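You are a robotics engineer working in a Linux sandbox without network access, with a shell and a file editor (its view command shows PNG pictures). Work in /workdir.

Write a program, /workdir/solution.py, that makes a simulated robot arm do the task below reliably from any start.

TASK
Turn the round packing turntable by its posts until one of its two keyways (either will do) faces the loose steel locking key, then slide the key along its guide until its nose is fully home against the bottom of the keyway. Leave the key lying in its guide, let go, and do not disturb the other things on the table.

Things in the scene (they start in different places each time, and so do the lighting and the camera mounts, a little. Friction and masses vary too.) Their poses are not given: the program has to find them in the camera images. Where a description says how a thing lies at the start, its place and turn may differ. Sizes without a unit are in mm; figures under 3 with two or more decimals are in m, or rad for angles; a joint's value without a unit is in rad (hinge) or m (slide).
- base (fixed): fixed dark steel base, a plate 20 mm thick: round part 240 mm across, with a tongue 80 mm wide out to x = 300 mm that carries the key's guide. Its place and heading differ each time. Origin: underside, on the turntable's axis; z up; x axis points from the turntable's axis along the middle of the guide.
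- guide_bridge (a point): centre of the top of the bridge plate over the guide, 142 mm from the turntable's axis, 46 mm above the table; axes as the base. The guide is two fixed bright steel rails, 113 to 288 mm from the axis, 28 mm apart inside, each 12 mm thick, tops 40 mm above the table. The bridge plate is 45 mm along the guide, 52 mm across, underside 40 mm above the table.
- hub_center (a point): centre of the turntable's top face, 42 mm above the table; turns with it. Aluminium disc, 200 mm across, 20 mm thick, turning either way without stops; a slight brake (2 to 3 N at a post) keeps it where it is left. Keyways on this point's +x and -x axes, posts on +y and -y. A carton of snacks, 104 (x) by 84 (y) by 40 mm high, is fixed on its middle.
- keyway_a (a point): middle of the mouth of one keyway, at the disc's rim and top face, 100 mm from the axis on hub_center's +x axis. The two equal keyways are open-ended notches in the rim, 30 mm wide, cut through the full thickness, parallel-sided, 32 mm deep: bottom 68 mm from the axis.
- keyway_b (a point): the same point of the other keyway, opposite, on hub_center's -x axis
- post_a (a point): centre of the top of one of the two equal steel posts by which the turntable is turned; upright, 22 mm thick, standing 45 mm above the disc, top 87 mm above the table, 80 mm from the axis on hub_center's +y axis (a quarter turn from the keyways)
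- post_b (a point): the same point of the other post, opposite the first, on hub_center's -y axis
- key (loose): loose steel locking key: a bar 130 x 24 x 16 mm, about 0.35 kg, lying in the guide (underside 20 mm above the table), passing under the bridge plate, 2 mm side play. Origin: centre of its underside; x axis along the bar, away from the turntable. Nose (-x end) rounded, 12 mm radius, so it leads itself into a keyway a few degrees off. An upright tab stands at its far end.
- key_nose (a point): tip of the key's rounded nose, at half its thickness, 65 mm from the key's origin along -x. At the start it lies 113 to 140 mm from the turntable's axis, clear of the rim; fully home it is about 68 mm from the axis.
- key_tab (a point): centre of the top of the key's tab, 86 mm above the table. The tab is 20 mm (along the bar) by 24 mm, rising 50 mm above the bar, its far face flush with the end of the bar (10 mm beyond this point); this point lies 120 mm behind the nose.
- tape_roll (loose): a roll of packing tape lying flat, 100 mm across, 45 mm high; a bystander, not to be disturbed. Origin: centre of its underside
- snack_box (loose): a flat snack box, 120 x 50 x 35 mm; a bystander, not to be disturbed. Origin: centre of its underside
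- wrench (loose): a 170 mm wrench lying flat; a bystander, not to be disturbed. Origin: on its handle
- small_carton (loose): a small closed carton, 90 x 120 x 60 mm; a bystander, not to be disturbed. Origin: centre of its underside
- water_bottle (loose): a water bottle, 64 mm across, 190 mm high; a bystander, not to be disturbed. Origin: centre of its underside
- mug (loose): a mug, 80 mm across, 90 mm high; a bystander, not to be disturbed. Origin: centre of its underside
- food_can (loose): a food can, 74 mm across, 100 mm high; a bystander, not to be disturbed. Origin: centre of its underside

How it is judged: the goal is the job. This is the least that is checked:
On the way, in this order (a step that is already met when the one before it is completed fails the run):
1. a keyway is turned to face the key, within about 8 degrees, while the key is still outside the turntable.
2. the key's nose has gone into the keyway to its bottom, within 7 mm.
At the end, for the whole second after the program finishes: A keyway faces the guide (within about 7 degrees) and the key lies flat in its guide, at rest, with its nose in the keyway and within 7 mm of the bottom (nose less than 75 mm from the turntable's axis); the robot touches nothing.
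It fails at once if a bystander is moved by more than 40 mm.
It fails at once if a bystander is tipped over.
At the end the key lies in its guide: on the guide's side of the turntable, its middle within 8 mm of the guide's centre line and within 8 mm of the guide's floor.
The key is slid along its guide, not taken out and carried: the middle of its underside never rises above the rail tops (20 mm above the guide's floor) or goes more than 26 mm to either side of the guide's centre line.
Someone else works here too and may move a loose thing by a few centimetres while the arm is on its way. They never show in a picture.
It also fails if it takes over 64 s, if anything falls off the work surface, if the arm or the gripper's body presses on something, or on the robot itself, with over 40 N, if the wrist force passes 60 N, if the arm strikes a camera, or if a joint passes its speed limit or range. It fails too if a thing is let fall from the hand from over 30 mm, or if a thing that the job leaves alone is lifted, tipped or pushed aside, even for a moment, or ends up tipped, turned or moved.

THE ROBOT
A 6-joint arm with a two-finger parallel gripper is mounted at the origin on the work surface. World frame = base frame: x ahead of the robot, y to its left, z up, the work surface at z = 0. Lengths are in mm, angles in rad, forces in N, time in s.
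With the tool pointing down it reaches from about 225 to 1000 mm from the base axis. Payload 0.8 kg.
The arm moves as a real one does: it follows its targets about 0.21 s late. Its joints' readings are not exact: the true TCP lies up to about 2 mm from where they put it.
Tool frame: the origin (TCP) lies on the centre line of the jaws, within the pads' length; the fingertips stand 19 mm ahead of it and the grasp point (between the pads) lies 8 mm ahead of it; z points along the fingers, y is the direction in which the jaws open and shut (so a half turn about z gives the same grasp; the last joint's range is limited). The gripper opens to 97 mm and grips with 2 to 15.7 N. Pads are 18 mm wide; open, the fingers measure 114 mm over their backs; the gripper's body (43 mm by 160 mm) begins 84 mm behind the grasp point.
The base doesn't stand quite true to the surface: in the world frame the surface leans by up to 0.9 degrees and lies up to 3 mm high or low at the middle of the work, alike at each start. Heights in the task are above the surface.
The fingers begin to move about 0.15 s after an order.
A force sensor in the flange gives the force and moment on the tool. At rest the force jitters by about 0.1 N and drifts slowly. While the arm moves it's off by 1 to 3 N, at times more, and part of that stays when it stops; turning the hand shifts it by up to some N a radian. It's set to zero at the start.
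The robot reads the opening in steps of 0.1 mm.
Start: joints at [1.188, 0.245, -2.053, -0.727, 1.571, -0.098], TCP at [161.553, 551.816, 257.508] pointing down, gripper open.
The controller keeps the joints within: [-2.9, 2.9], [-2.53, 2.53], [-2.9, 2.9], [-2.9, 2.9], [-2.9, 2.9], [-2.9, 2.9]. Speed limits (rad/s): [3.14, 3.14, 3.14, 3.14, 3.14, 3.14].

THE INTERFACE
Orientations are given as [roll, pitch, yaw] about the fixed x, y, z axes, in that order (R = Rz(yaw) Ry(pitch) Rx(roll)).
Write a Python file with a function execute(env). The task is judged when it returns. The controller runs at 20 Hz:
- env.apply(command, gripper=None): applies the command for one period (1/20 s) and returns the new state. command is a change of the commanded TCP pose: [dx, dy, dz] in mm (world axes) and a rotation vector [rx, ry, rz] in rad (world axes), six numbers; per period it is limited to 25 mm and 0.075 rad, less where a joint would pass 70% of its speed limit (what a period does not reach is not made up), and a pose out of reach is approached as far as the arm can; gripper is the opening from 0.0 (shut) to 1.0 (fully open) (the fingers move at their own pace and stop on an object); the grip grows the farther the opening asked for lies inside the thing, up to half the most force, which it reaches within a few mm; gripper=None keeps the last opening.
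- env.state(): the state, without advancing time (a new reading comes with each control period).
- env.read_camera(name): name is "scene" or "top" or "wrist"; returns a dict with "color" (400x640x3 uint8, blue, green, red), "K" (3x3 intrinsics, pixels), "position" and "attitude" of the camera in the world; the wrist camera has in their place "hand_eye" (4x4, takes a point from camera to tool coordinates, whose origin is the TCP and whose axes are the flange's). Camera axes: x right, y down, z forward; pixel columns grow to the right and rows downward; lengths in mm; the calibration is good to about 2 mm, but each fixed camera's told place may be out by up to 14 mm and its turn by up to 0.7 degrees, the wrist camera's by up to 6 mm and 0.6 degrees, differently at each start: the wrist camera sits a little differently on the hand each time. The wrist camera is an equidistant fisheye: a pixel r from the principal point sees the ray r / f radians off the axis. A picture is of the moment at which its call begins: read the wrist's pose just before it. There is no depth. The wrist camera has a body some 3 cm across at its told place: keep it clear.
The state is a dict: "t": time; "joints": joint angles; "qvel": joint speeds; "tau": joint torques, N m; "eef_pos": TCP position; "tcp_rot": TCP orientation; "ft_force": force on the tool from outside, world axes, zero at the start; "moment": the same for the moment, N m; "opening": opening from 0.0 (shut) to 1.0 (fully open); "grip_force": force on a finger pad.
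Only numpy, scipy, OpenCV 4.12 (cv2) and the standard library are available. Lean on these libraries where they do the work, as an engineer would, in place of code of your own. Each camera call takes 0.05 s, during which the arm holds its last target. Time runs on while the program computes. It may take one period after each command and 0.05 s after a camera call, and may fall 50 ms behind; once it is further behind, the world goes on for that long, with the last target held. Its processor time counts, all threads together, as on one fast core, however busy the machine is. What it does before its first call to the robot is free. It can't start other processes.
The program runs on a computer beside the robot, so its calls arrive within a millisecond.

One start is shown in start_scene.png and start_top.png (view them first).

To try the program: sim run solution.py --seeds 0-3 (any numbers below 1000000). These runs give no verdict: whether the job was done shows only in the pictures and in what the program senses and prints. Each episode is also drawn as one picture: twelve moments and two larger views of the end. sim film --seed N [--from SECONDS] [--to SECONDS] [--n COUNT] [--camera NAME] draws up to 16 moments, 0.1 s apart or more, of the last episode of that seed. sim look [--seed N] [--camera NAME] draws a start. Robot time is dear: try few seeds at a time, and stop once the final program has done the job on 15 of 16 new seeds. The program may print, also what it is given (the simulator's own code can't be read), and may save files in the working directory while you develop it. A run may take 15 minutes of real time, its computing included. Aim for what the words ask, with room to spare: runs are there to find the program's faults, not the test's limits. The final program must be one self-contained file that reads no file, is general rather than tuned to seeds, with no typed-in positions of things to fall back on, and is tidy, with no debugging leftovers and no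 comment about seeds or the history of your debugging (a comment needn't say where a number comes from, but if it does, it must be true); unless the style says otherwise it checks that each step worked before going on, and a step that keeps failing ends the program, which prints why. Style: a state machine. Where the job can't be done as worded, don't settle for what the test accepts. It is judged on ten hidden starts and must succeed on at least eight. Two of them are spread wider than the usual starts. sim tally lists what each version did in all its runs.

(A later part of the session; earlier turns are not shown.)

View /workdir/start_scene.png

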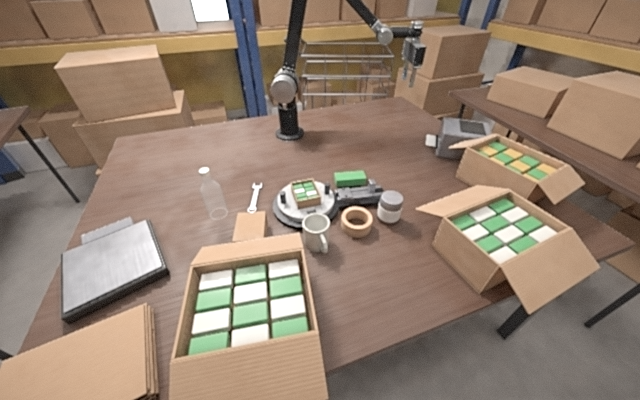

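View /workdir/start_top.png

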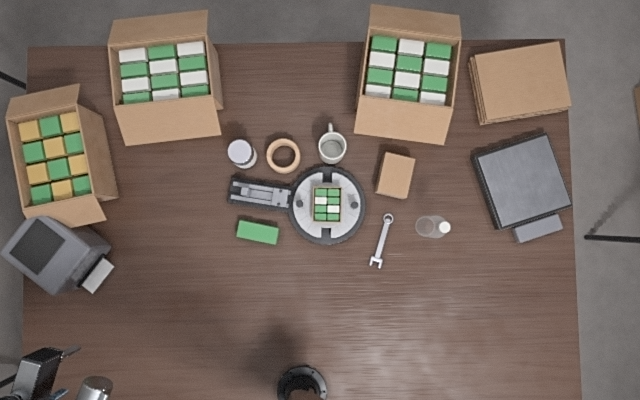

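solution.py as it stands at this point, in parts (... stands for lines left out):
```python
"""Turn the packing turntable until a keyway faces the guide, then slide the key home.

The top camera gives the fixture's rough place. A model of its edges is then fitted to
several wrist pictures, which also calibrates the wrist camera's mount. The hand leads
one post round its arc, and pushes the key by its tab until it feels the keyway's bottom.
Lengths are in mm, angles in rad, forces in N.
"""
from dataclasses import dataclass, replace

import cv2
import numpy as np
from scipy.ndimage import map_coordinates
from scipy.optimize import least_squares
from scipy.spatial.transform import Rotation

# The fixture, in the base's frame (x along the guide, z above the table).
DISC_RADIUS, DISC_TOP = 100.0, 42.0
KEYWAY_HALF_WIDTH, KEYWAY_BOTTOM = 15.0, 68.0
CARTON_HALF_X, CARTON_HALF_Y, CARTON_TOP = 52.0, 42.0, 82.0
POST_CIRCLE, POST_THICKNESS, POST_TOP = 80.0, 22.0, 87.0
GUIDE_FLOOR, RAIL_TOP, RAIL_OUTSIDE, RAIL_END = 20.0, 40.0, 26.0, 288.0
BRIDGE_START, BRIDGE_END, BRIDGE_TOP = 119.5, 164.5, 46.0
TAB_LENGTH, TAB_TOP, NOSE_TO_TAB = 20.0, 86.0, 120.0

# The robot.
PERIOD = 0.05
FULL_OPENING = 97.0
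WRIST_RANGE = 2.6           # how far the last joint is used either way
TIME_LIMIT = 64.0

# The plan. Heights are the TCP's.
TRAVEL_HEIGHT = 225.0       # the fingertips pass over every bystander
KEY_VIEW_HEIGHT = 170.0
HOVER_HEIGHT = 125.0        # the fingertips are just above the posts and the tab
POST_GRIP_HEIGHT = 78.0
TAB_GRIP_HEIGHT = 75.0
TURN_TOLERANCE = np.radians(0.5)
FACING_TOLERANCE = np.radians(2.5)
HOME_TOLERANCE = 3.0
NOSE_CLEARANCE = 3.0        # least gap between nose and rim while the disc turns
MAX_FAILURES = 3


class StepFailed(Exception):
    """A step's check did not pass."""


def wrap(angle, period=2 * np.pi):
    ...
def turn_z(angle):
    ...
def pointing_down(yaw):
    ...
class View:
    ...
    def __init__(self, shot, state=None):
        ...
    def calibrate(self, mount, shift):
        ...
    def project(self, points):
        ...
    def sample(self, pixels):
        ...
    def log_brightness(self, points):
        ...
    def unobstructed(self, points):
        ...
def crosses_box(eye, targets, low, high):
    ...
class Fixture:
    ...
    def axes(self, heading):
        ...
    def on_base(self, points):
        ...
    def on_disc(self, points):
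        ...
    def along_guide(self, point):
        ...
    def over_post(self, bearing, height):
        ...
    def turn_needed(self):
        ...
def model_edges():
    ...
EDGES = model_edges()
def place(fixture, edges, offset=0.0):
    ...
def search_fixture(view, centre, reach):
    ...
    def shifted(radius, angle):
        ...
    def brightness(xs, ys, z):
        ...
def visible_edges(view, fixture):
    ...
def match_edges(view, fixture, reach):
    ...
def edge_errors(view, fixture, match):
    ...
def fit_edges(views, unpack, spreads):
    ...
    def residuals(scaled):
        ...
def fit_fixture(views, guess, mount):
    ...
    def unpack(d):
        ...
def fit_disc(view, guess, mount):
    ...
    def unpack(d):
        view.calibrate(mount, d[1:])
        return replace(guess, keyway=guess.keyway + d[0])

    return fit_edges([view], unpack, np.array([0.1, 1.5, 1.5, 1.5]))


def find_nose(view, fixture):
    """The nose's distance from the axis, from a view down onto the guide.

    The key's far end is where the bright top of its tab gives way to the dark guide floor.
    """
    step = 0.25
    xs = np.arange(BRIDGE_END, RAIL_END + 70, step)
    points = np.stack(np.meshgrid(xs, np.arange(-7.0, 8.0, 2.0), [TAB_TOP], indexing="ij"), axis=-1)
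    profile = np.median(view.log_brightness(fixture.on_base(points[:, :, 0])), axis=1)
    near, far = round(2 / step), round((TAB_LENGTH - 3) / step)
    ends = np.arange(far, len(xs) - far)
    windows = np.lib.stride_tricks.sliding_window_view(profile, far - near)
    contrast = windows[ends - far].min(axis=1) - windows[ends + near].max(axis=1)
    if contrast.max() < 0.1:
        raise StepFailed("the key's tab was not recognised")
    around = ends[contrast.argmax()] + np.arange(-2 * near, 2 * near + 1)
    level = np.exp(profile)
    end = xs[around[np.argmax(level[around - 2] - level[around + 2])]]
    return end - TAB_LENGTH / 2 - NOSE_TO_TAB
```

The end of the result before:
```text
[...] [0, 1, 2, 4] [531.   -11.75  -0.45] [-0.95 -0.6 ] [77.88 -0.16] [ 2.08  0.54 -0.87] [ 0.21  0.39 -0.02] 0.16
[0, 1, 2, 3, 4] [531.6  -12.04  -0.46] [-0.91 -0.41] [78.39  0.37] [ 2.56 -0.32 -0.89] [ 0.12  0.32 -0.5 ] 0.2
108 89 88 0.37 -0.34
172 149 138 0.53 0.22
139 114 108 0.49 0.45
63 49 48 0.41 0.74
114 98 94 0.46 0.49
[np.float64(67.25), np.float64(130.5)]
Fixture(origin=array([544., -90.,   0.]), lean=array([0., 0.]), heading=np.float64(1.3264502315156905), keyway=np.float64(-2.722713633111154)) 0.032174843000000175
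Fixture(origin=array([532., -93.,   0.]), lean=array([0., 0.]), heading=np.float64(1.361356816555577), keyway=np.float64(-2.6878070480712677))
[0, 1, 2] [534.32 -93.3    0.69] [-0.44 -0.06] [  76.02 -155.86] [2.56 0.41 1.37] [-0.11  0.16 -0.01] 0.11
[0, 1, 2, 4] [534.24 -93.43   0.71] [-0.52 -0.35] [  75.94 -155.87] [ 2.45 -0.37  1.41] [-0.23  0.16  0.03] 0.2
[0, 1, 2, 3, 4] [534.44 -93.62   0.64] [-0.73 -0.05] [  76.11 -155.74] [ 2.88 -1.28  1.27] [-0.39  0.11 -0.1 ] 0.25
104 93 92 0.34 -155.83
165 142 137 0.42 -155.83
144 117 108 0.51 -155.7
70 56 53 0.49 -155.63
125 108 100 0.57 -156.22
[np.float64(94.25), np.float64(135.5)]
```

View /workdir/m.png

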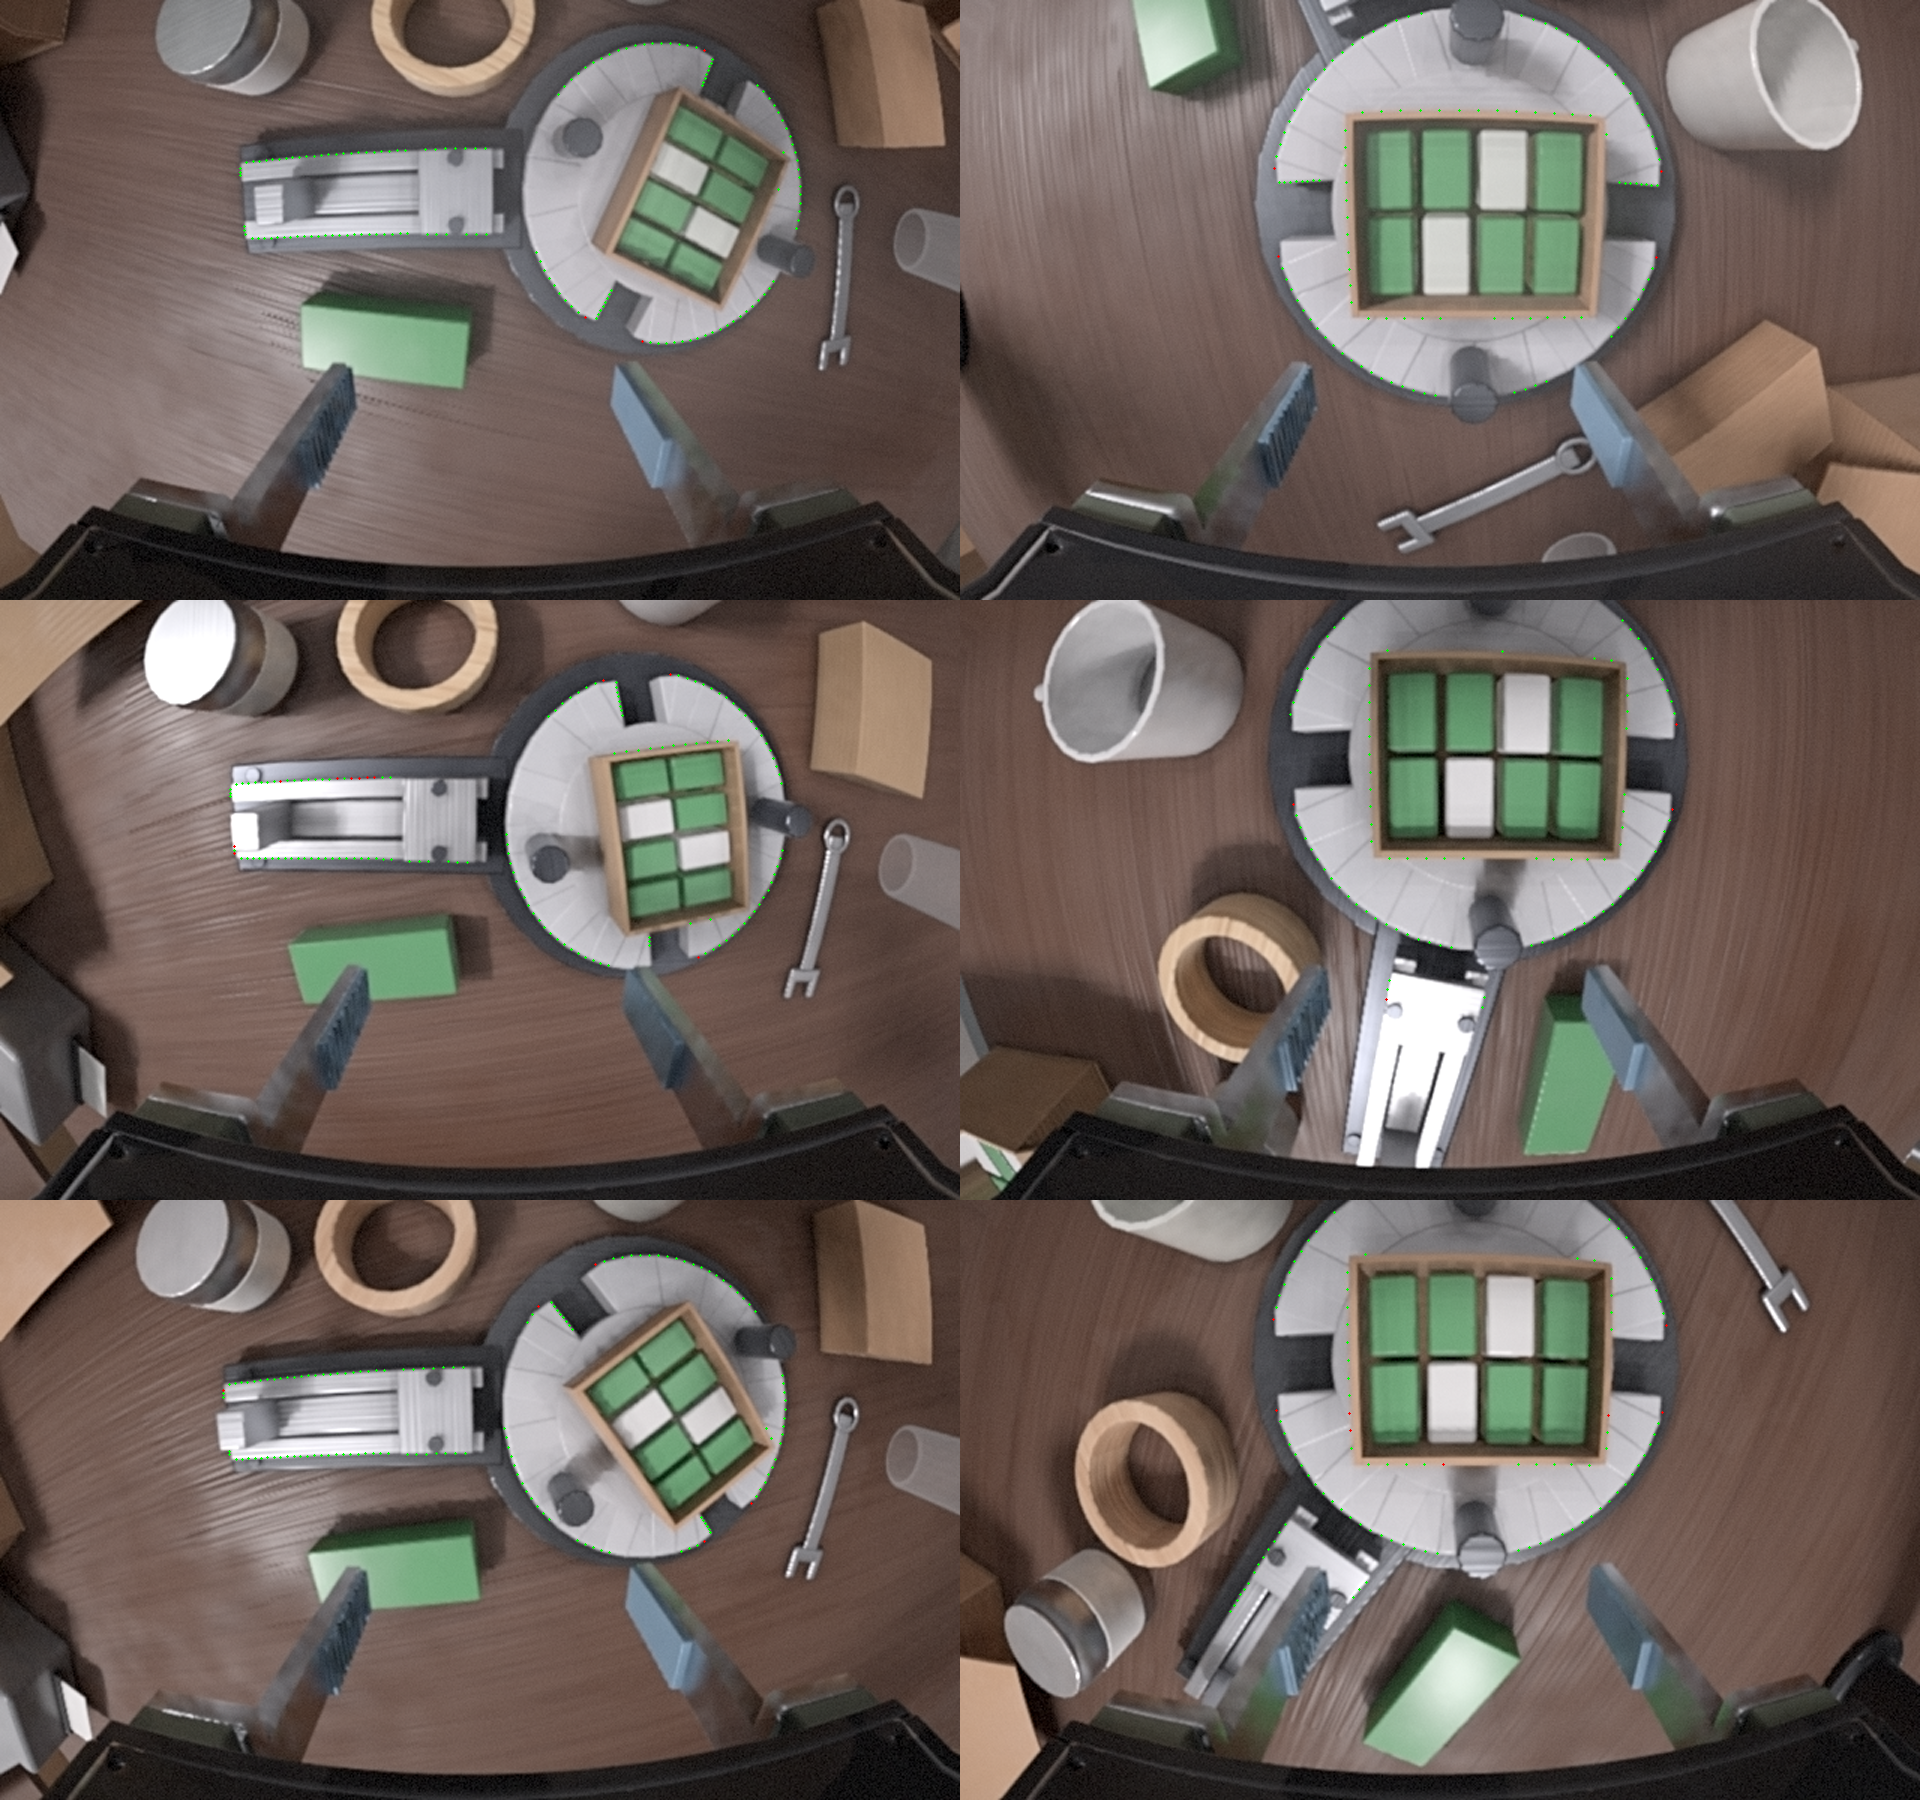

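```bash
cd /workdir; python3 - <<'E'
s=open('solution.py').read()
s=s[:s.index('def find_nose')]
s=s.replace("KEY_VIEW_HEIGHT = 170.0\n","").replace("NOSE_CLEARANCE = 3.0        # least gap between nose and rim while the disc turns\n","")
s=s.replace("from dataclasses import dataclass, replace\n","from dataclasses import dataclass, replace\nfrom enum import Enum, auto\n")
s=s.replace("TAB_LENGTH, TAB_TOP, NOSE_TO_TAB = 20.0, 86.0, 120.0\n","TAB_LENGTH, TAB_TOP, NOSE_TO_TAB = 20.0, 86.0, 120.0\nKEY_LENGTH = NOSE_TO_TAB + TAB_LENGTH / 2\n")
s=s.replace("TIME_LIMIT = 64.0\n","")
s=s.replace("MAX_FAILURES = 3\n","""TAB_PLAY = 3.0              # between the pads and the tab, so that the key guides itself
SEATING_FORCE = 4.0         # above the sliding friction
JAM_FORCE = 12.0
MAX_FAILURES = 3            # of any one step
LAST_RETRY_TIME = 52.0      # s
""")
s+='''def find_nose(view, fixture):
    """The nose's distance from the axis, from a view straight down onto the tab.

    The key ends where the bright top of its tab gives way to the dark floor of the guide,
    with nothing bright beyond.
    """
    step = 0.25
    xs = np.arange(BRIDGE_END, RAIL_END + 60, step)
    points = np.stack(np.meshgrid(xs, np.arange(-7.0, 8.0, 2.0), [TAB_TOP], indexing="ij"), axis=-1)
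    profile = np.median(view.log_brightness(fixture.on_base(points[:, :, 0])), axis=1)
    blur, span = round(2.5 / step), round((TAB_LENGTH - 3) / step)
    rail_end = np.searchsorted(xs, RAIL_END - 10)
    ends = np.arange(span, len(xs) - span)
    contrast = np.array([np.median(profile[i - span:i - blur]) - profile[i + blur:max(i + span, rail_end)].max()
                         for i in ends])
    if contrast.max() < 0.1:
        raise StepFailed("the key's tab was not recognised")
    plausible = ends[contrast > 0.5 * contrast.max()]
    level = np.exp(profile)
    end = plausible[np.argmax(level[plausible - 3] - level[plausible + 3])]
    return xs[end] - KEY_LENGTH


# --------------------------------------------------------------------------- motion

class Arm:
    """Moves the downward-pointing hand along smooth paths, keeping track of its target."""

    def __init__(self, env):
        self.env = env
        self.state = env.state()
        self.position = np.array(self.state["eef_pos"])
        self.attitude = Rotation.from_euler("xyz", self.state["tcp_rot"])
        self.yaw = self.state["tcp_rot"][2]

    @property
    def tcp(self):
        return np.array(self.state["eef_pos"])

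    @property
    def force(self):
        return np.array(self.state["ft_force"])

    @property
    def opening(self):
        return self.state["opening"] * FULL_OPENING

    def command(self, position, yaw):
        attitude = pointing_down(yaw)
        turn = (attitude * self.attitude.inv()).as_rotvec()
        self.state = self.env.apply(np.append(position - self.position, turn))
        self.position, self.attitude, self.yaw = np.array(position), attitude, yaw

    def hold(self, seconds):
        """Keep the target for a while; returns the mean force."""
        forces = []
        for _ in range(round(seconds / PERIOD)):
            self.command(self.position, self.yaw)
            forces.append(self.force)
        return np.mean(forces, axis=0)

    def settle(self):
        for _ in range(24):
            self.hold(PERIOD)
            if np.abs(self.state["qvel"]).max() < 0.006:
                break

    def halt(self):
        """Take the target back to where the hand is, cancelling the motion still to come."""
        self.command(self.position + np.clip(self.tcp - self.position, -14, 14), self.yaw)

    def follow(self, path, seconds, force_limit):
        """Run along path(0..1) -> (position, yaw); a force change over the limit is a failure."""
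        at_start = self.force
        steps = max(int(np.ceil(seconds / PERIOD)), 4)
        for k in range(1, steps + 1):
            self.command(*path((1 - np.cos(np.pi * k / steps)) / 2))
            if np.linalg.norm(self.force - at_start) > force_limit:
                self.halt()
                raise StepFailed("the hand met unexpected resistance")

    def move(self, position, yaw=None, speed=220.0, force_limit=35.0):
        """Move in a straight line at the given mean speed."""
        start, start_yaw = self.position, self.yaw
        shift, turn = position - start, 0.0 if yaw is None else yaw - start_yaw
        seconds = max(np.linalg.norm(shift) / speed, abs(turn) / 0.85)
        self.follow(lambda u: (start + u * shift, start_yaw + u * turn), seconds, force_limit)

    def travel(self, position, yaw):
        """Rise clear of everything, move over to position, and come to rest there."""
        if self.position[2] < TRAVEL_HEIGHT - 15:
            self.move(np.append(self.position[:2], TRAVEL_HEIGHT))
        self.move(position, yaw)
        self.settle()
        if np.linalg.norm(self.tcp - position) > 6.0:
            self.position = self.tcp
            self.attitude = Rotation.from_euler("xyz", self.state["tcp_rot"])
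            raise StepFailed("the hand did not reach its target")

    def order_opening(self, opening):
        self.state = self.env.apply(np.zeros(6), opening / FULL_OPENING)

    def set_opening(self, opening):
        """Move the fingers and wait until they stop."""
        self.order_opening(opening)
        self.hold(0.25)
        for _ in range(40):
            before = self.opening
            self.hold(0.1)
            if abs(self.opening - before) < 0.25:
                break

    def look(self):
        self.state = self.env.state()
        return View(self.env.read_camera("wrist"), self.state)


# --------------------------------------------------------------------------- the job

class Step(Enum):
    LOCATE = auto()
    SURVEY = auto()
    GRIP_POST = auto()
    TURN = auto()
    INSPECT = auto()
    GRIP_TAB = auto()
    SLIDE = auto()
    DONE = auto()


class Job:
    """The state machine: each step checks its own result and returns the next step."""

    def __init__(self, env):
        self.env = env
        self.arm = Arm(env)
        self.fixture = None
        self.mount = np.zeros(6)    # the wrist camera's error in place and turn
        self.post = None            # bearing of the gripped post from the axis
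        self.nose = None            # distance of the key's nose from the axis
        # For each step: its action, and the step to resume from if it fails.
        self.steps = {
            Step.LOCATE: (self.locate, Step.LOCATE),
            Step.SURVEY: (self.survey, Step.LOCATE),
            Step.GRIP_POST: (self.grip_post, Step.SURVEY),
            Step.TURN: (self.turn, Step.SURVEY),
            Step.INSPECT: (self.inspect, Step.SURVEY),
            Step.GRIP_TAB: (self.grip_tab, Step.INSPECT),
            Step.SLIDE: (self.slide, Step.INSPECT),
        }

    def run(self):
        step, failures = Step.LOCATE, dict.fromkeys(Step, 0)
        while step is not Step.DONE:
            action, fallback = self.steps[step]
            try:
                step = action()
            except StepFailed as reason:
                failures[step] += 1
                print(f"{step.name} failed: {reason}")
                self.withdraw()
                if failures[step] >= MAX_FAILURES or self.arm.state["t"] > LAST_RETRY_TIME:
                    print(f"Giving up at {step.name}, out of tries or of time: {reason}")
                    return
                step = fallback
        print(f"Done: keyway {np.degrees(self.fixture.turn_needed):+.1f} degrees from the guide, "
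              f"nose {self.nose:.1f} mm from the axis.")

    # ---- steps

    def locate(self):
        """Find the fixture roughly, anywhere in front of the robot, with the top camera."""
        self.fixture = search_fixture(View(self.env.read_camera("top")), centre=(500.0, 0.0), reach=540.0)
        return Step.SURVEY

    def survey(self):
        """Measure the fixture and the camera's mount from three hand headings."""
        self.arm.order_opening(FULL_OPENING)
        views = []
        for along, swing in ((50.0, 1.3), (90.0, 0.0), (50.0, -1.3)):
            yaw = np.clip(self.guide_yaw() + swing, self.bearing() - WRIST_RANGE, self.bearing() + WRIST_RANGE)
            views.append(self.look_down_at(along, yaw))
        guess = search_fixture(views[1], self.fixture.origin, reach=51.0)
        self.fixture, self.mount = fit_fixture(views, guess, np.zeros(6))
        return Step.GRIP_POST if abs(self.fixture.turn_needed) > FACING_TOLERANCE else Step.INSPECT

    def grip_post(self):
        """Grip a post lightly, jaws along its arc and the camera over the disc."""
        arm, fixture = self.arm, self.fixture
        midway = fixture.keyway + fixture.turn_needed / 2
        yaw = self.nearest_yaw(midway + np.pi / 2) - fixture.turn_needed / 2
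        self.post = yaw + np.pi
        arm.order_opening(POST_THICKNESS + 45)
        arm.travel(fixture.over_post(self.post, TRAVEL_HEIGHT), yaw)
        self.descend(fixture.over_post(self.post, HOVER_HEIGHT), fixture.over_post(self.post, POST_GRIP_HEIGHT))
        self.close_on(POST_THICKNESS, "post")
        return Step.TURN

    def turn(self):
        """Lead the post round until the wrist camera sees a keyway in line with the guide."""
        for _ in range(4):
            self.lead_post(self.fixture.turn_needed)
            self.fixture = fit_disc(self.arm.look(), self.fixture, self.mount)
            if abs(self.fixture.turn_needed) < TURN_TOLERANCE:
                break
        if abs(self.fixture.turn_needed) > FACING_TOLERANCE:
            raise StepFailed("the turntable does not follow the hand")
        self.withdraw()
        return Step.INSPECT

    def inspect(self):
        """With the hand clear, look at keyway and key and decide what is left to do."""
        self.arm.order_opening(FULL_OPENING)
        key_end = RAIL_END - 40 if self.nose is None else self.nose + KEY_LENGTH
        view = self.look_down_at(key_end - TAB_LENGTH / 2, self.guide_yaw())
        self.fixture = fit_disc(view, self.fixture, self.mount)
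        self.nose = find_nose(view, self.fixture)
        if self.nose > DISC_RADIUS - 2 and abs(self.fixture.turn_needed) > FACING_TOLERANCE:
            return Step.GRIP_POST
        return Step.DONE if abs(self.nose - KEYWAY_BOTTOM) < HOME_TOLERANCE else Step.GRIP_TAB

    def grip_tab(self):
        """Close on the tab from fore and aft, then ease off so that it stands free between the pads."""
        arm = self.arm
        tab = self.nose + NOSE_TO_TAB
        arm.travel(self.fixture.on_base([tab, 0.0, TRAVEL_HEIGHT]), self.guide_yaw())
        self.descend(self.fixture.on_base([tab, 0.0, HOVER_HEIGHT]), self.fixture.on_base([tab, 0.0, TAB_GRIP_HEIGHT]))
        self.close_on(TAB_LENGTH, "tab")
        arm.set_opening(TAB_LENGTH + TAB_PLAY)
        return Step.SLIDE

    def slide(self):
        """Push the key with the rear pad, slowly at the end, until it meets the keyway's bottom."""
        arm, fixture = self.arm, self.fixture
        outwards = fixture.axes(fixture.heading)[:, 0]
        at_rest = arm.hold(0.2)
        target = fixture.along_guide(arm.position)
        loads = []
        while True:
            to_go = target + arm.opening / 2 - KEY_LENGTH - KEYWAY_BOTTOM
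            target -= np.interp(to_go, [4.0, 14.0], [5.0, 22.0]) * PERIOD
            arm.command(fixture.on_base([target, 0.0, TAB_GRIP_HEIGHT]), arm.yaw)
            self.nose = fixture.along_guide(arm.tcp) + arm.opening / 2 - KEY_LENGTH
            loads.append((arm.force - at_rest) @ outwards)
            load, sliding = np.mean(loads[-2:]), np.median(loads[-40:])
            near_home = self.nose < KEYWAY_BOTTOM + 4
            seated = near_home and load > sliding + SEATING_FORCE
            if seated or load > JAM_FORCE or to_go < -8:
                break
        arm.halt()
        if not near_home:
            jammed_at = self.nose
            self.nose = max(self.nose, DISC_RADIUS + 15)
            arm.move(fixture.on_base([self.nose + NOSE_TO_TAB, 0.0, TAB_GRIP_HEIGHT]), speed=30.0)
            arm.settle()
            raise StepFailed(f"the key stuck with its nose {jammed_at:.0f} mm from the axis")
        if load < sliding + SEATING_FORCE / 2:
            raise StepFailed("the keyway's bottom was not felt")
        arm.move(arm.position + outwards * TAB_PLAY / 2, speed=10.0)
        self.withdraw()
        return Step.INSPECT

    # ---- shared actions

    def bearing(self):
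        """The hand's yaw over the fixture when the last joint is in the middle of its range."""
        return np.arctan2(self.fixture.origin[1], self.fixture.origin[0])

    def nearest_yaw(self, yaw):
        """Of yaw and its half turn, the one that turns the last joint less."""
        return self.bearing() + wrap(yaw - self.bearing(), np.pi)

    def guide_yaw(self):
        """The yaw at which the jaws open along the guide."""
        return self.nearest_yaw(self.fixture.heading + np.pi / 2)

    def look_down_at(self, along, yaw):
        """Take a wrist picture with the camera over the given point of the guide's centre line."""
        camera = self.env.read_camera("wrist")["hand_eye"][:3, 3] + self.mount[:3]
        offset = pointing_down(yaw).apply(camera) * [1, 1, 0]
        self.arm.travel(self.fixture.on_base([along, 0.0, TRAVEL_HEIGHT]) - offset, yaw)
        return self.arm.look()

    def descend(self, hover, grip):
        self.arm.move(hover, speed=160.0)
        self.arm.hold(0.25)
        self.arm.move(grip, speed=35.0, force_limit=8.0)
        self.arm.settle()

    def close_on(self, width, name):
        self.arm.set_opening(width - 2.0)
        if abs(self.arm.opening - width) > 3.0 or self.arm.state["grip_force"] < 0.5:
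            raise StepFailed(f"the {name} is not between the pads")

    def lead_post(self, angle):
        start, start_yaw = self.post, self.arm.yaw

        def arc(u):
            return self.fixture.over_post(start + u * angle, POST_GRIP_HEIGHT), start_yaw + u * angle

        self.arm.follow(arc, 0.3 + abs(angle) / 0.45, force_limit=30.0)
        self.arm.settle()
        self.post += angle
        self.fixture.keyway += angle

    def withdraw(self):
        """Let go of whatever is between the fingers and rise straight up."""
        arm = self.arm
        if arm.position[2] < TRAVEL_HEIGHT - 15:
            arm.set_opening(max(arm.opening, POST_THICKNESS + 20))
            arm.move(np.append(arm.position[:2], TRAVEL_HEIGHT), speed=160.0, force_limit=np.inf)


def execute(env):
    Job(env).run()
'''
open('solution.py','w').write(s)
E
cat > dbg_tail.py <<'E'

import pickle, time
class Proxy:
    def __init__(s,env): s.e=env; s.log=[]; s.shots=[]
    def state(s): return s.e.state()
    def apply(s,c,g=None):
        st=s.e.apply(c,g); s.log.append((s.step,st)); return st
    def read_camera(s,n):
        st=s.e.state(); d=s.e.read_camera(n); s.shots.append((s.step,n,st,d)); return d
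def execute(env):
    np.set_printoptions(precision=2,suppress=True)
    p=Proxy(env); j=Job(p); fx=[]
    def w(k,f):
        def g():
            p.step=k.name
            r=f(); F=j.fixture; fx.append((k.name,replace(F),j.mount.copy(),j.nose))
            print(k.name,'t=%.1f'%env.state()['t'],'need %.2f'%np.degrees(F.turn_needed),'nose',j.nose and round(j.nose,1),'open %.1f grip %.1f'%(j.arm.opening,j.arm.state['grip_force']), *((F.origin,np.degrees(F.lean),np.degrees(F.heading).round(1),j.mount[:3],np.degrees(j.mount[3:])) if k.name=='SURVEY' else ()))
            return r
        return g
    j.steps={k:(w(k,a),b) for k,(a,b) in j.steps.items()}
    j.run(); p.step='END'; p.read_camera('top')
    pickle.dump((p.log,p.shots,[(a,vars(b),c,d) for a,b,c,d in fx]),open('data/r_%d_%d.pkl'%(round(j.fixture.origin[0]),round(j.fixture.origin[1])),'wb'))
E
cat solution.py dbg_tail.py > dbg.py; sim run dbg.py --seeds 0-1
```

```text
seed 0: stopped at 64.00 s: out of time (64.0 s, 0.07 s of it while the program computed)
  peaks (forces smoothed over 0.04 s; joint_speed as a share of its limit): {'wrist_N': 18.75, 'joint_speed': 0.48}
  printed:
    LOCATE t=0.1 need 51.00 nose None open 97.0 grip 0.0
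    SURVEY t=8.7 need 51.87 nose None open 97.0 grip 0.0 [534.43 -93.43   0.81] [-0.24  0.11] 76.0 [2.24 0.29 1.59] [-0.14  0.25  0.01]
    GRIP_POST t=13.3 need 51.87 nose None open 21.9 grip 7.8
    TURN t=18.6 need 0.16 nose None open 42.0 grip 0.0
    INSPECT t=20.4 need -3.79 nose 136.8 open 97.0 grip 0.0
    GRIP_POST t=25.5 need -3.79 nose 136.8 open 22.0 grip 7.8
    TURN t=29.8 need 0.24 nose 136.8 open 42.0 grip 0.0
    INSPECT t=31.6 need -3.17 nose 136.5 open 97.0 grip 0.0
    GRIP_POST t=36.8 need -3.17 nose 136.5 open 22.0 grip 7.8
    TURN t=39.4 need -0.24 nose 136.5 open 42.0 grip 0.0
    INSPECT t=41.2 need -3.51 nose 136.0 open 97.0 grip 0.0
    GRIP_POST t=46.3 need -3.51 nose 136.0 open 22.0 grip 7.8
    TURN t=50.8 need 0.46 nose 136.0 open 42.0 grip 0.0
    INSPECT t=52.7 need -3.01 nose 136.8 open 97.0 grip 0.0
    GRIP_POST t=57.9 need -3.01 nose 136.8 open 22.0 grip 7.8
    TURN t=62.1 need 0.13 nose 136.8 open 42.0 grip 0.0
    INSPECT t=64.0 need -3.67 nose 136.5 open 97.0 grip 0.0
seed 1: stopped at 64.00 s: out of time (64.0 s, 0.07 s of it while the program computed)
  peaks (forces smoothed over 0.04 s; joint_speed as a share of its limit): {'wrist_N': 17.54, 'joint_speed': 0.48}
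  printed:
    LOCATE t=0.1 need -67.00 nose None open 97.0 grip 0.0
    SURVEY t=8.4 need -66.80 nose None open 97.0 grip 0.0 [563.29  -6.25   0.18] [-0.72 -0.4 ] 105.3 [1.78 5.65 0.36] [-0.02  0.2  -0.  ]
    GRIP_POST t=15.2 need -66.80 nose None open 21.9 grip 7.8
    TURN t=22.6 need 1.61 nose None open 42.0 grip 0.0
    INSPECT t=24.5 need -3.52 nose 123.2 open 97.0 grip 0.0
    GRIP_POST t=29.6 need -3.52 nose 123.2 open 22.0 grip 7.8
    TURN t=32.9 need -0.10 nose 123.2 open 42.0 grip 0.0
    INSPECT t=34.8 need -3.98 nose 123.5 open 97.0 grip 0.0
    GRIP_POST t=39.9 need -3.98 nose 123.5 open 22.0 grip 7.8
    TURN t=43.2 need -0.05 nose 123.5 open 42.0 grip 0.0
    INSPECT t=45.1 need 2.54 nose 123.5 open 97.0 grip 0.0
    GRIP_POST t=50.2 need 2.54 nose 123.5 open 22.0 grip 7.8
    TURN t=53.5 need 0.25 nose 123.5 open 42.0 grip 0.0
    INSPECT t=55.4 need 5.03 nose 123.5 open 97.0 grip 0.0
    GRIP_POST t=60.5 need 5.03 nose 123.5 open 22.0 grip 7.8
seed 0 drawn, picture: /workdir/pics/film_7_0.png
seed 1 drawn, picture: /workdir/pics/film_7_1.png
2 run
```

View /workdir/pics/film_7_0.png

```bash
cd /workdir; sed -i "s/^            return r$/            return Step.DONE if env.state()['t']>STOP else r/" dbg_tail.py; (cat solution.py dbg_tail.py; echo STOP=19.5) > dbg.py; sim run dbg.py --seeds 0
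cat > t3.py <<'E'
import pickle,sys,numpy as np,cv2
from solution import *
np.set_printoptions(precision=2,suppress=True,linewidth=150)
log,shots,fx=pickle.load(open(sys.argv[1],'rb'))
for k,s in log:
    if k in sys.argv[2:]: print(k,round(s['t'],2),s['eef_pos'],np.degrees(s['tcp_rot'][2]).round(2),s['ft_force'],round(s['opening']*97,1),round(s['grip_force'],1))
ims=[cv2.resize(d['color'],None,fx=1.5,fy=1.5,interpolation=cv2.INTER_CUBIC) for k,n,st,d in shots if n=='wrist' and k in('TURN','INSPECT')]
ims=ims[-6:]
if len(ims)%2: ims.append(ims[0]*0)
cv2.imwrite('m.png',np.vstack([np.hstack(ims[i:i+2]) for i in range(0,len(ims),2)]))
E
python3 t3.py data/r_534_-93.pkl TURN | awk 'NR%2'
```

View /workdir/m.png

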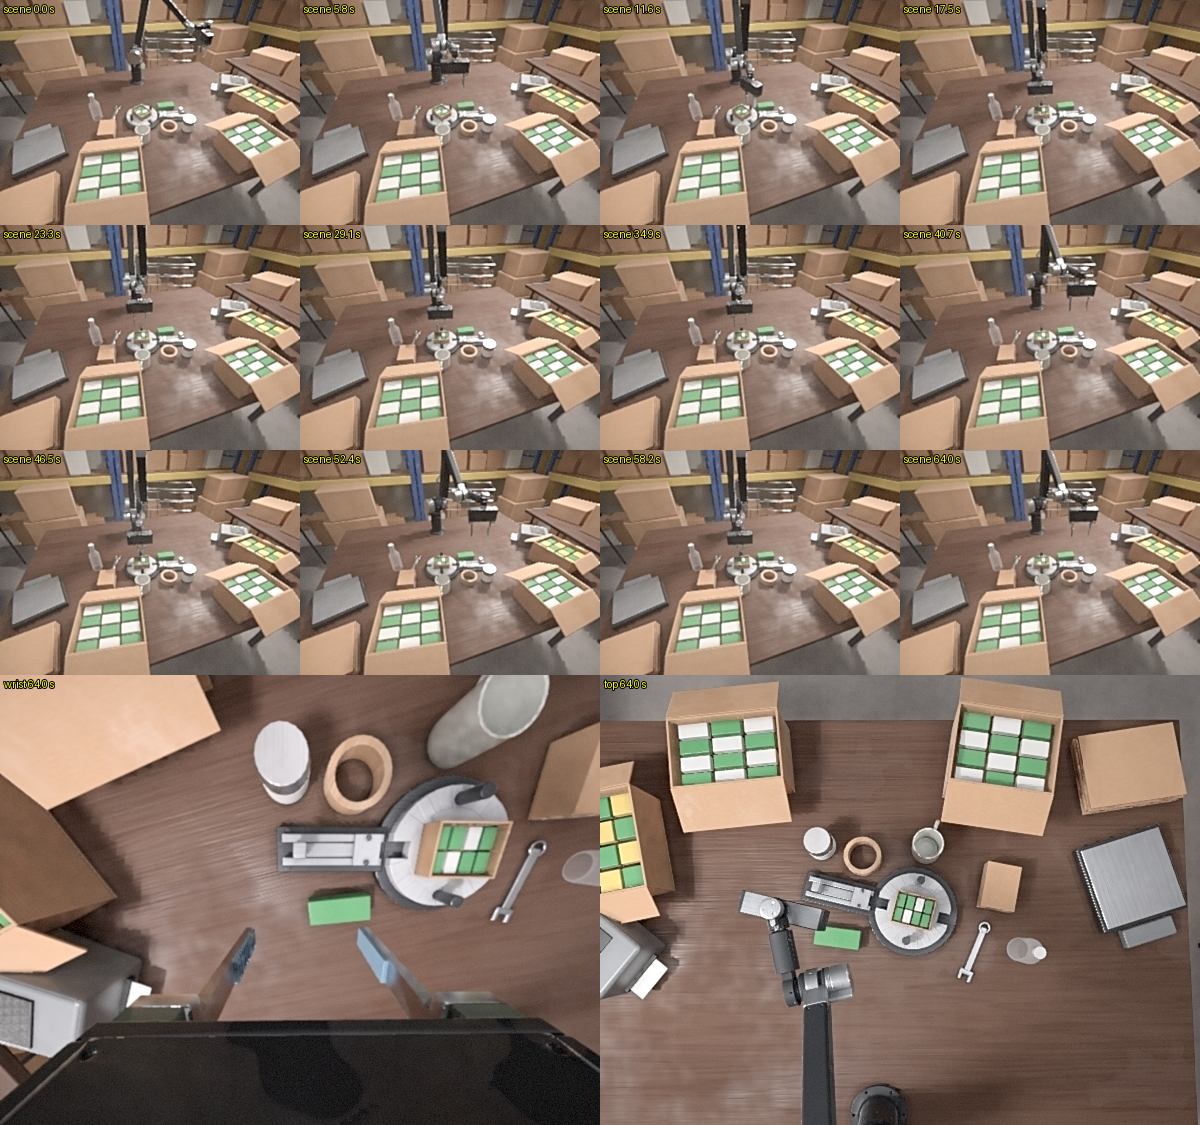

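```text
seed 0: ran (21.72 s, 0.07 s of it while the program computed)
  peaks (forces smoothed over 0.04 s; joint_speed as a share of its limit): {'wrist_N': 18.75, 'joint_speed': 0.48}
  printed:
    LOCATE t=0.1 need 51.00 nose None open 97.0 grip 0.0
    SURVEY t=8.7 need 51.87 nose None open 97.0 grip 0.0 [534.43 -93.43   0.81] [-0.24  0.11] 76.0 [2.24 0.29 1.59] [-0.14  0.25  0.01]
    GRIP_POST t=13.3 need 51.87 nose None open 21.9 grip 7.8
    TURN t=18.6 need 0.16 nose None open 42.0 grip 0.0
    INSPECT t=20.4 need -3.79 nose 136.8 open 97.0 grip 0.0
    Done: keyway -3.8 degrees from the guide, nose 136.8 mm from the axis.
seed 0 drawn, picture: /workdir/pics/film_8_0.png
1 run
TURN 13.32 [501.66 -19.86  79.22] -65.88 [  1.64 -14.03   0.75] 21.9 7.8
TURN 13.43 [501.67 -19.87  79.22] -65.84 [  1.67 -13.72   0.97] 21.9 7.8
TURN 13.53 [501.67 -19.86  79.22] -65.64 [  1.4  -13.57   0.53] 21.9 7.8
TURN 13.62 [501.36 -19.96  79.23] -65.09 [  3.27 -15.62  -0.69] 21.9 7.8
TURN 13.72 [500.6  -20.35  79.18] -64.13 [  2.3  -13.86   4.48] 21.9 7.8
TURN 13.82 [499.62 -20.95  79.11] -62.77 [  1.96 -12.88   9.13] 21.9 7.8
TURN 13.93 [498.37 -21.72  78.99] -61.0 [  2.15 -12.04  13.81] 21.9 7.8
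TURN 14.03 [496.61 -22.74  78.8 ] -58.83 [  2.82 -10.03  15.17] 21.9 7.8
TURN 14.12 [493.71 -24.36  78.78] -56.38 [ 3.08 -8.91 16.03] 21.9 7.8
TURN 14.22 [490.48 -26.35  78.76] -53.62 [ 3.18 -8.1  16.06] 21.9 7.8
TURN 14.32 [487.1  -28.69  78.74] -50.61 [ 3.28 -7.82 16.11] 21.9 7.8
TURN 14.43 [483.61 -31.38  78.73] -47.41 [ 2.49 -7.3  16.88] 21.9 7.8
TURN 14.53 [480.1  -34.44  78.66] -44.07 [ 3.44 -6.15 17.33] 21.9 7.8
TURN 14.62 [476.65 -37.88  78.54] -40.67 [ 3.05 -6.69 16.45] 21.9 7.8
TURN 14.72 [473.38 -41.57  78.4 ] -37.25 [ 2.99 -6.62 16.76] 21.9 7.8
TURN 14.82 [470.39 -45.39  78.3 ] -33.88 [ 2.48 -4.96 16.63] 21.9 7.8
TURN 14.93 [467.7  -49.29  78.2 ] -30.62 [ 2.91 -5.8  16.02] 21.9 7.8
TURN 15.03 [465.36 -53.12  78.13] -27.52 [ 1.95 -5.34 16.97] 21.9 7.8
TURN 15.12 [463.39 -56.78  78.06] -24.64 [ 2.03 -4.34 16.57] 22.0 7.8
TURN 15.22 [461.77 -60.2   78.01] -22.03 [ 2.41 -4.03 17.51] 22.0 7.8
TURN 15.32 [460.46 -63.26  77.98] -19.72 [ 1.77 -4.14 16.33] 22.0 7.8
TURN 15.43 [459.47 -65.91  77.94] -17.78 [ 3.35 -4.34 16.68] 22.0 7.8
TURN 15.53 [458.74 -68.03  77.93] -16.22 [ 1.93 -4.48 16.68] 22.0 7.8
TURN 15.62 [458.23 -69.62  77.92] -15.08 [ 3.47 -3.75 17.13] 22.0 7.8
TURN 15.72 [457.94 -70.61  77.92] -14.38 [ 3.3  -3.8  16.65] 22.0 7.8
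TURN 15.82 [457.8  -71.11  77.9 ] -14.03 [ 1.88 -3.71 16.79] 22.0 7.8
TURN 15.93 [457.75 -71.33  77.89] -13.87 [ 1.58 -3.38 16.39] 22.0 7.8
TURN 16.02 [457.73 -71.41  77.89] -13.8 [ 1.42 -3.63 17.2 ] 22.0 7.8
TURN 16.18 [457.72 -71.44  77.89] -13.77 [ 1.04 -3.35 17.32] 22.0 7.8
TURN 16.27 [457.71 -71.5   77.87] -13.72 [ 1.57 -3.56 16.57] 22.0 7.8
TURN 16.38 [457.62 -71.83  77.88] -13.47 [ 1.94 -4.42 16.52] 22.0 7.8
TURN 16.48 [457.44 -72.48  77.88] -13.0 [ 2.3  -3.61 17.19] 22.0 7.8
TURN 16.57 [457.25 -73.25  77.85] -12.47 [ 2.46 -4.06 16.51] 22.0 7.8
TURN 16.68 [457.13 -73.78  77.84] -12.12 [ 1.45 -3.48 17.09] 22.0 7.8
TURN 16.77 [457.07 -74.05  77.83] -11.94 [ 1.39 -3.68 16.34] 22.0 7.8
TURN 16.88 [457.04 -74.16  77.82] -11.86 [ 1.43 -3.62 16.6 ] 22.0 7.8
TURN 16.98 [457.04 -74.2   77.82] -11.83 [ 1.22 -3.96 16.67] 22.0 7.8
TURN 17.12 [457.03 -74.22  77.82] -11.81 [ 1.32 -4.   16.86] 22.0 7.8
TURN 17.23 [456.6  -74.56  77.56] -11.84 [ 6.89 -8.32  0.73] 25.2 0.0
TURN 17.32 [455.92 -75.01  77.26] -11.89 [ 6.07 -8.33 -0.55] 37.6 0.0
TURN 17.43 [455.65 -75.33  77.12] -11.92 [ 6.14 -8.7  -0.53] 41.5 0.0
TURN 17.52 [455.76 -75.58  77.77] -11.93 [ 5.89 -8.57 -0.95] 41.9 0.0
TURN 17.62 [455.97 -75.75  78.6 ] -11.94 [ 5.8  -8.42 -1.31] 42.0 0.0
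TURN 17.73 [456.07 -75.83  79.13] -11.94 [ 5.39 -8.16 -1.06] 42.0 0.0
TURN 17.82 [455.66 -75.75  80.37] -11.94 [ 6.21 -8.12 -0.58] 42.0 0.0
TURN 17.93 [454.58 -75.46  85.42] -11.98 [ 6.43 -7.85 -0.37] 42.0 0.0
TURN 18.02 [452.52 -74.85  95.77] -11.98 [ 6.   -8.55 -0.99] 42.0 0.0
TURN 18.12 [451.21 -74.46 111.45] -11.98 [ 5.75 -8.17 -1.32] 42.0 0.0
TURN 18.23 [451.77 -74.63 131.88] -11.98 [ 5.49 -9.96 -0.73] 42.0 0.0
TURN 18.32 [452.34 -74.79 154.27] -11.98 [ 6.81 -8.33  0.89] 42.0 0.0
TURN 18.43 [452.73 -74.91 176.23] -11.98 [ 5.12 -7.75  0.78] 42.0 0.0
TURN 18.52 [452.93 -74.96 195.43] -11.98 [ 5.95 -8.63  0.24] 42.0 0.0
```

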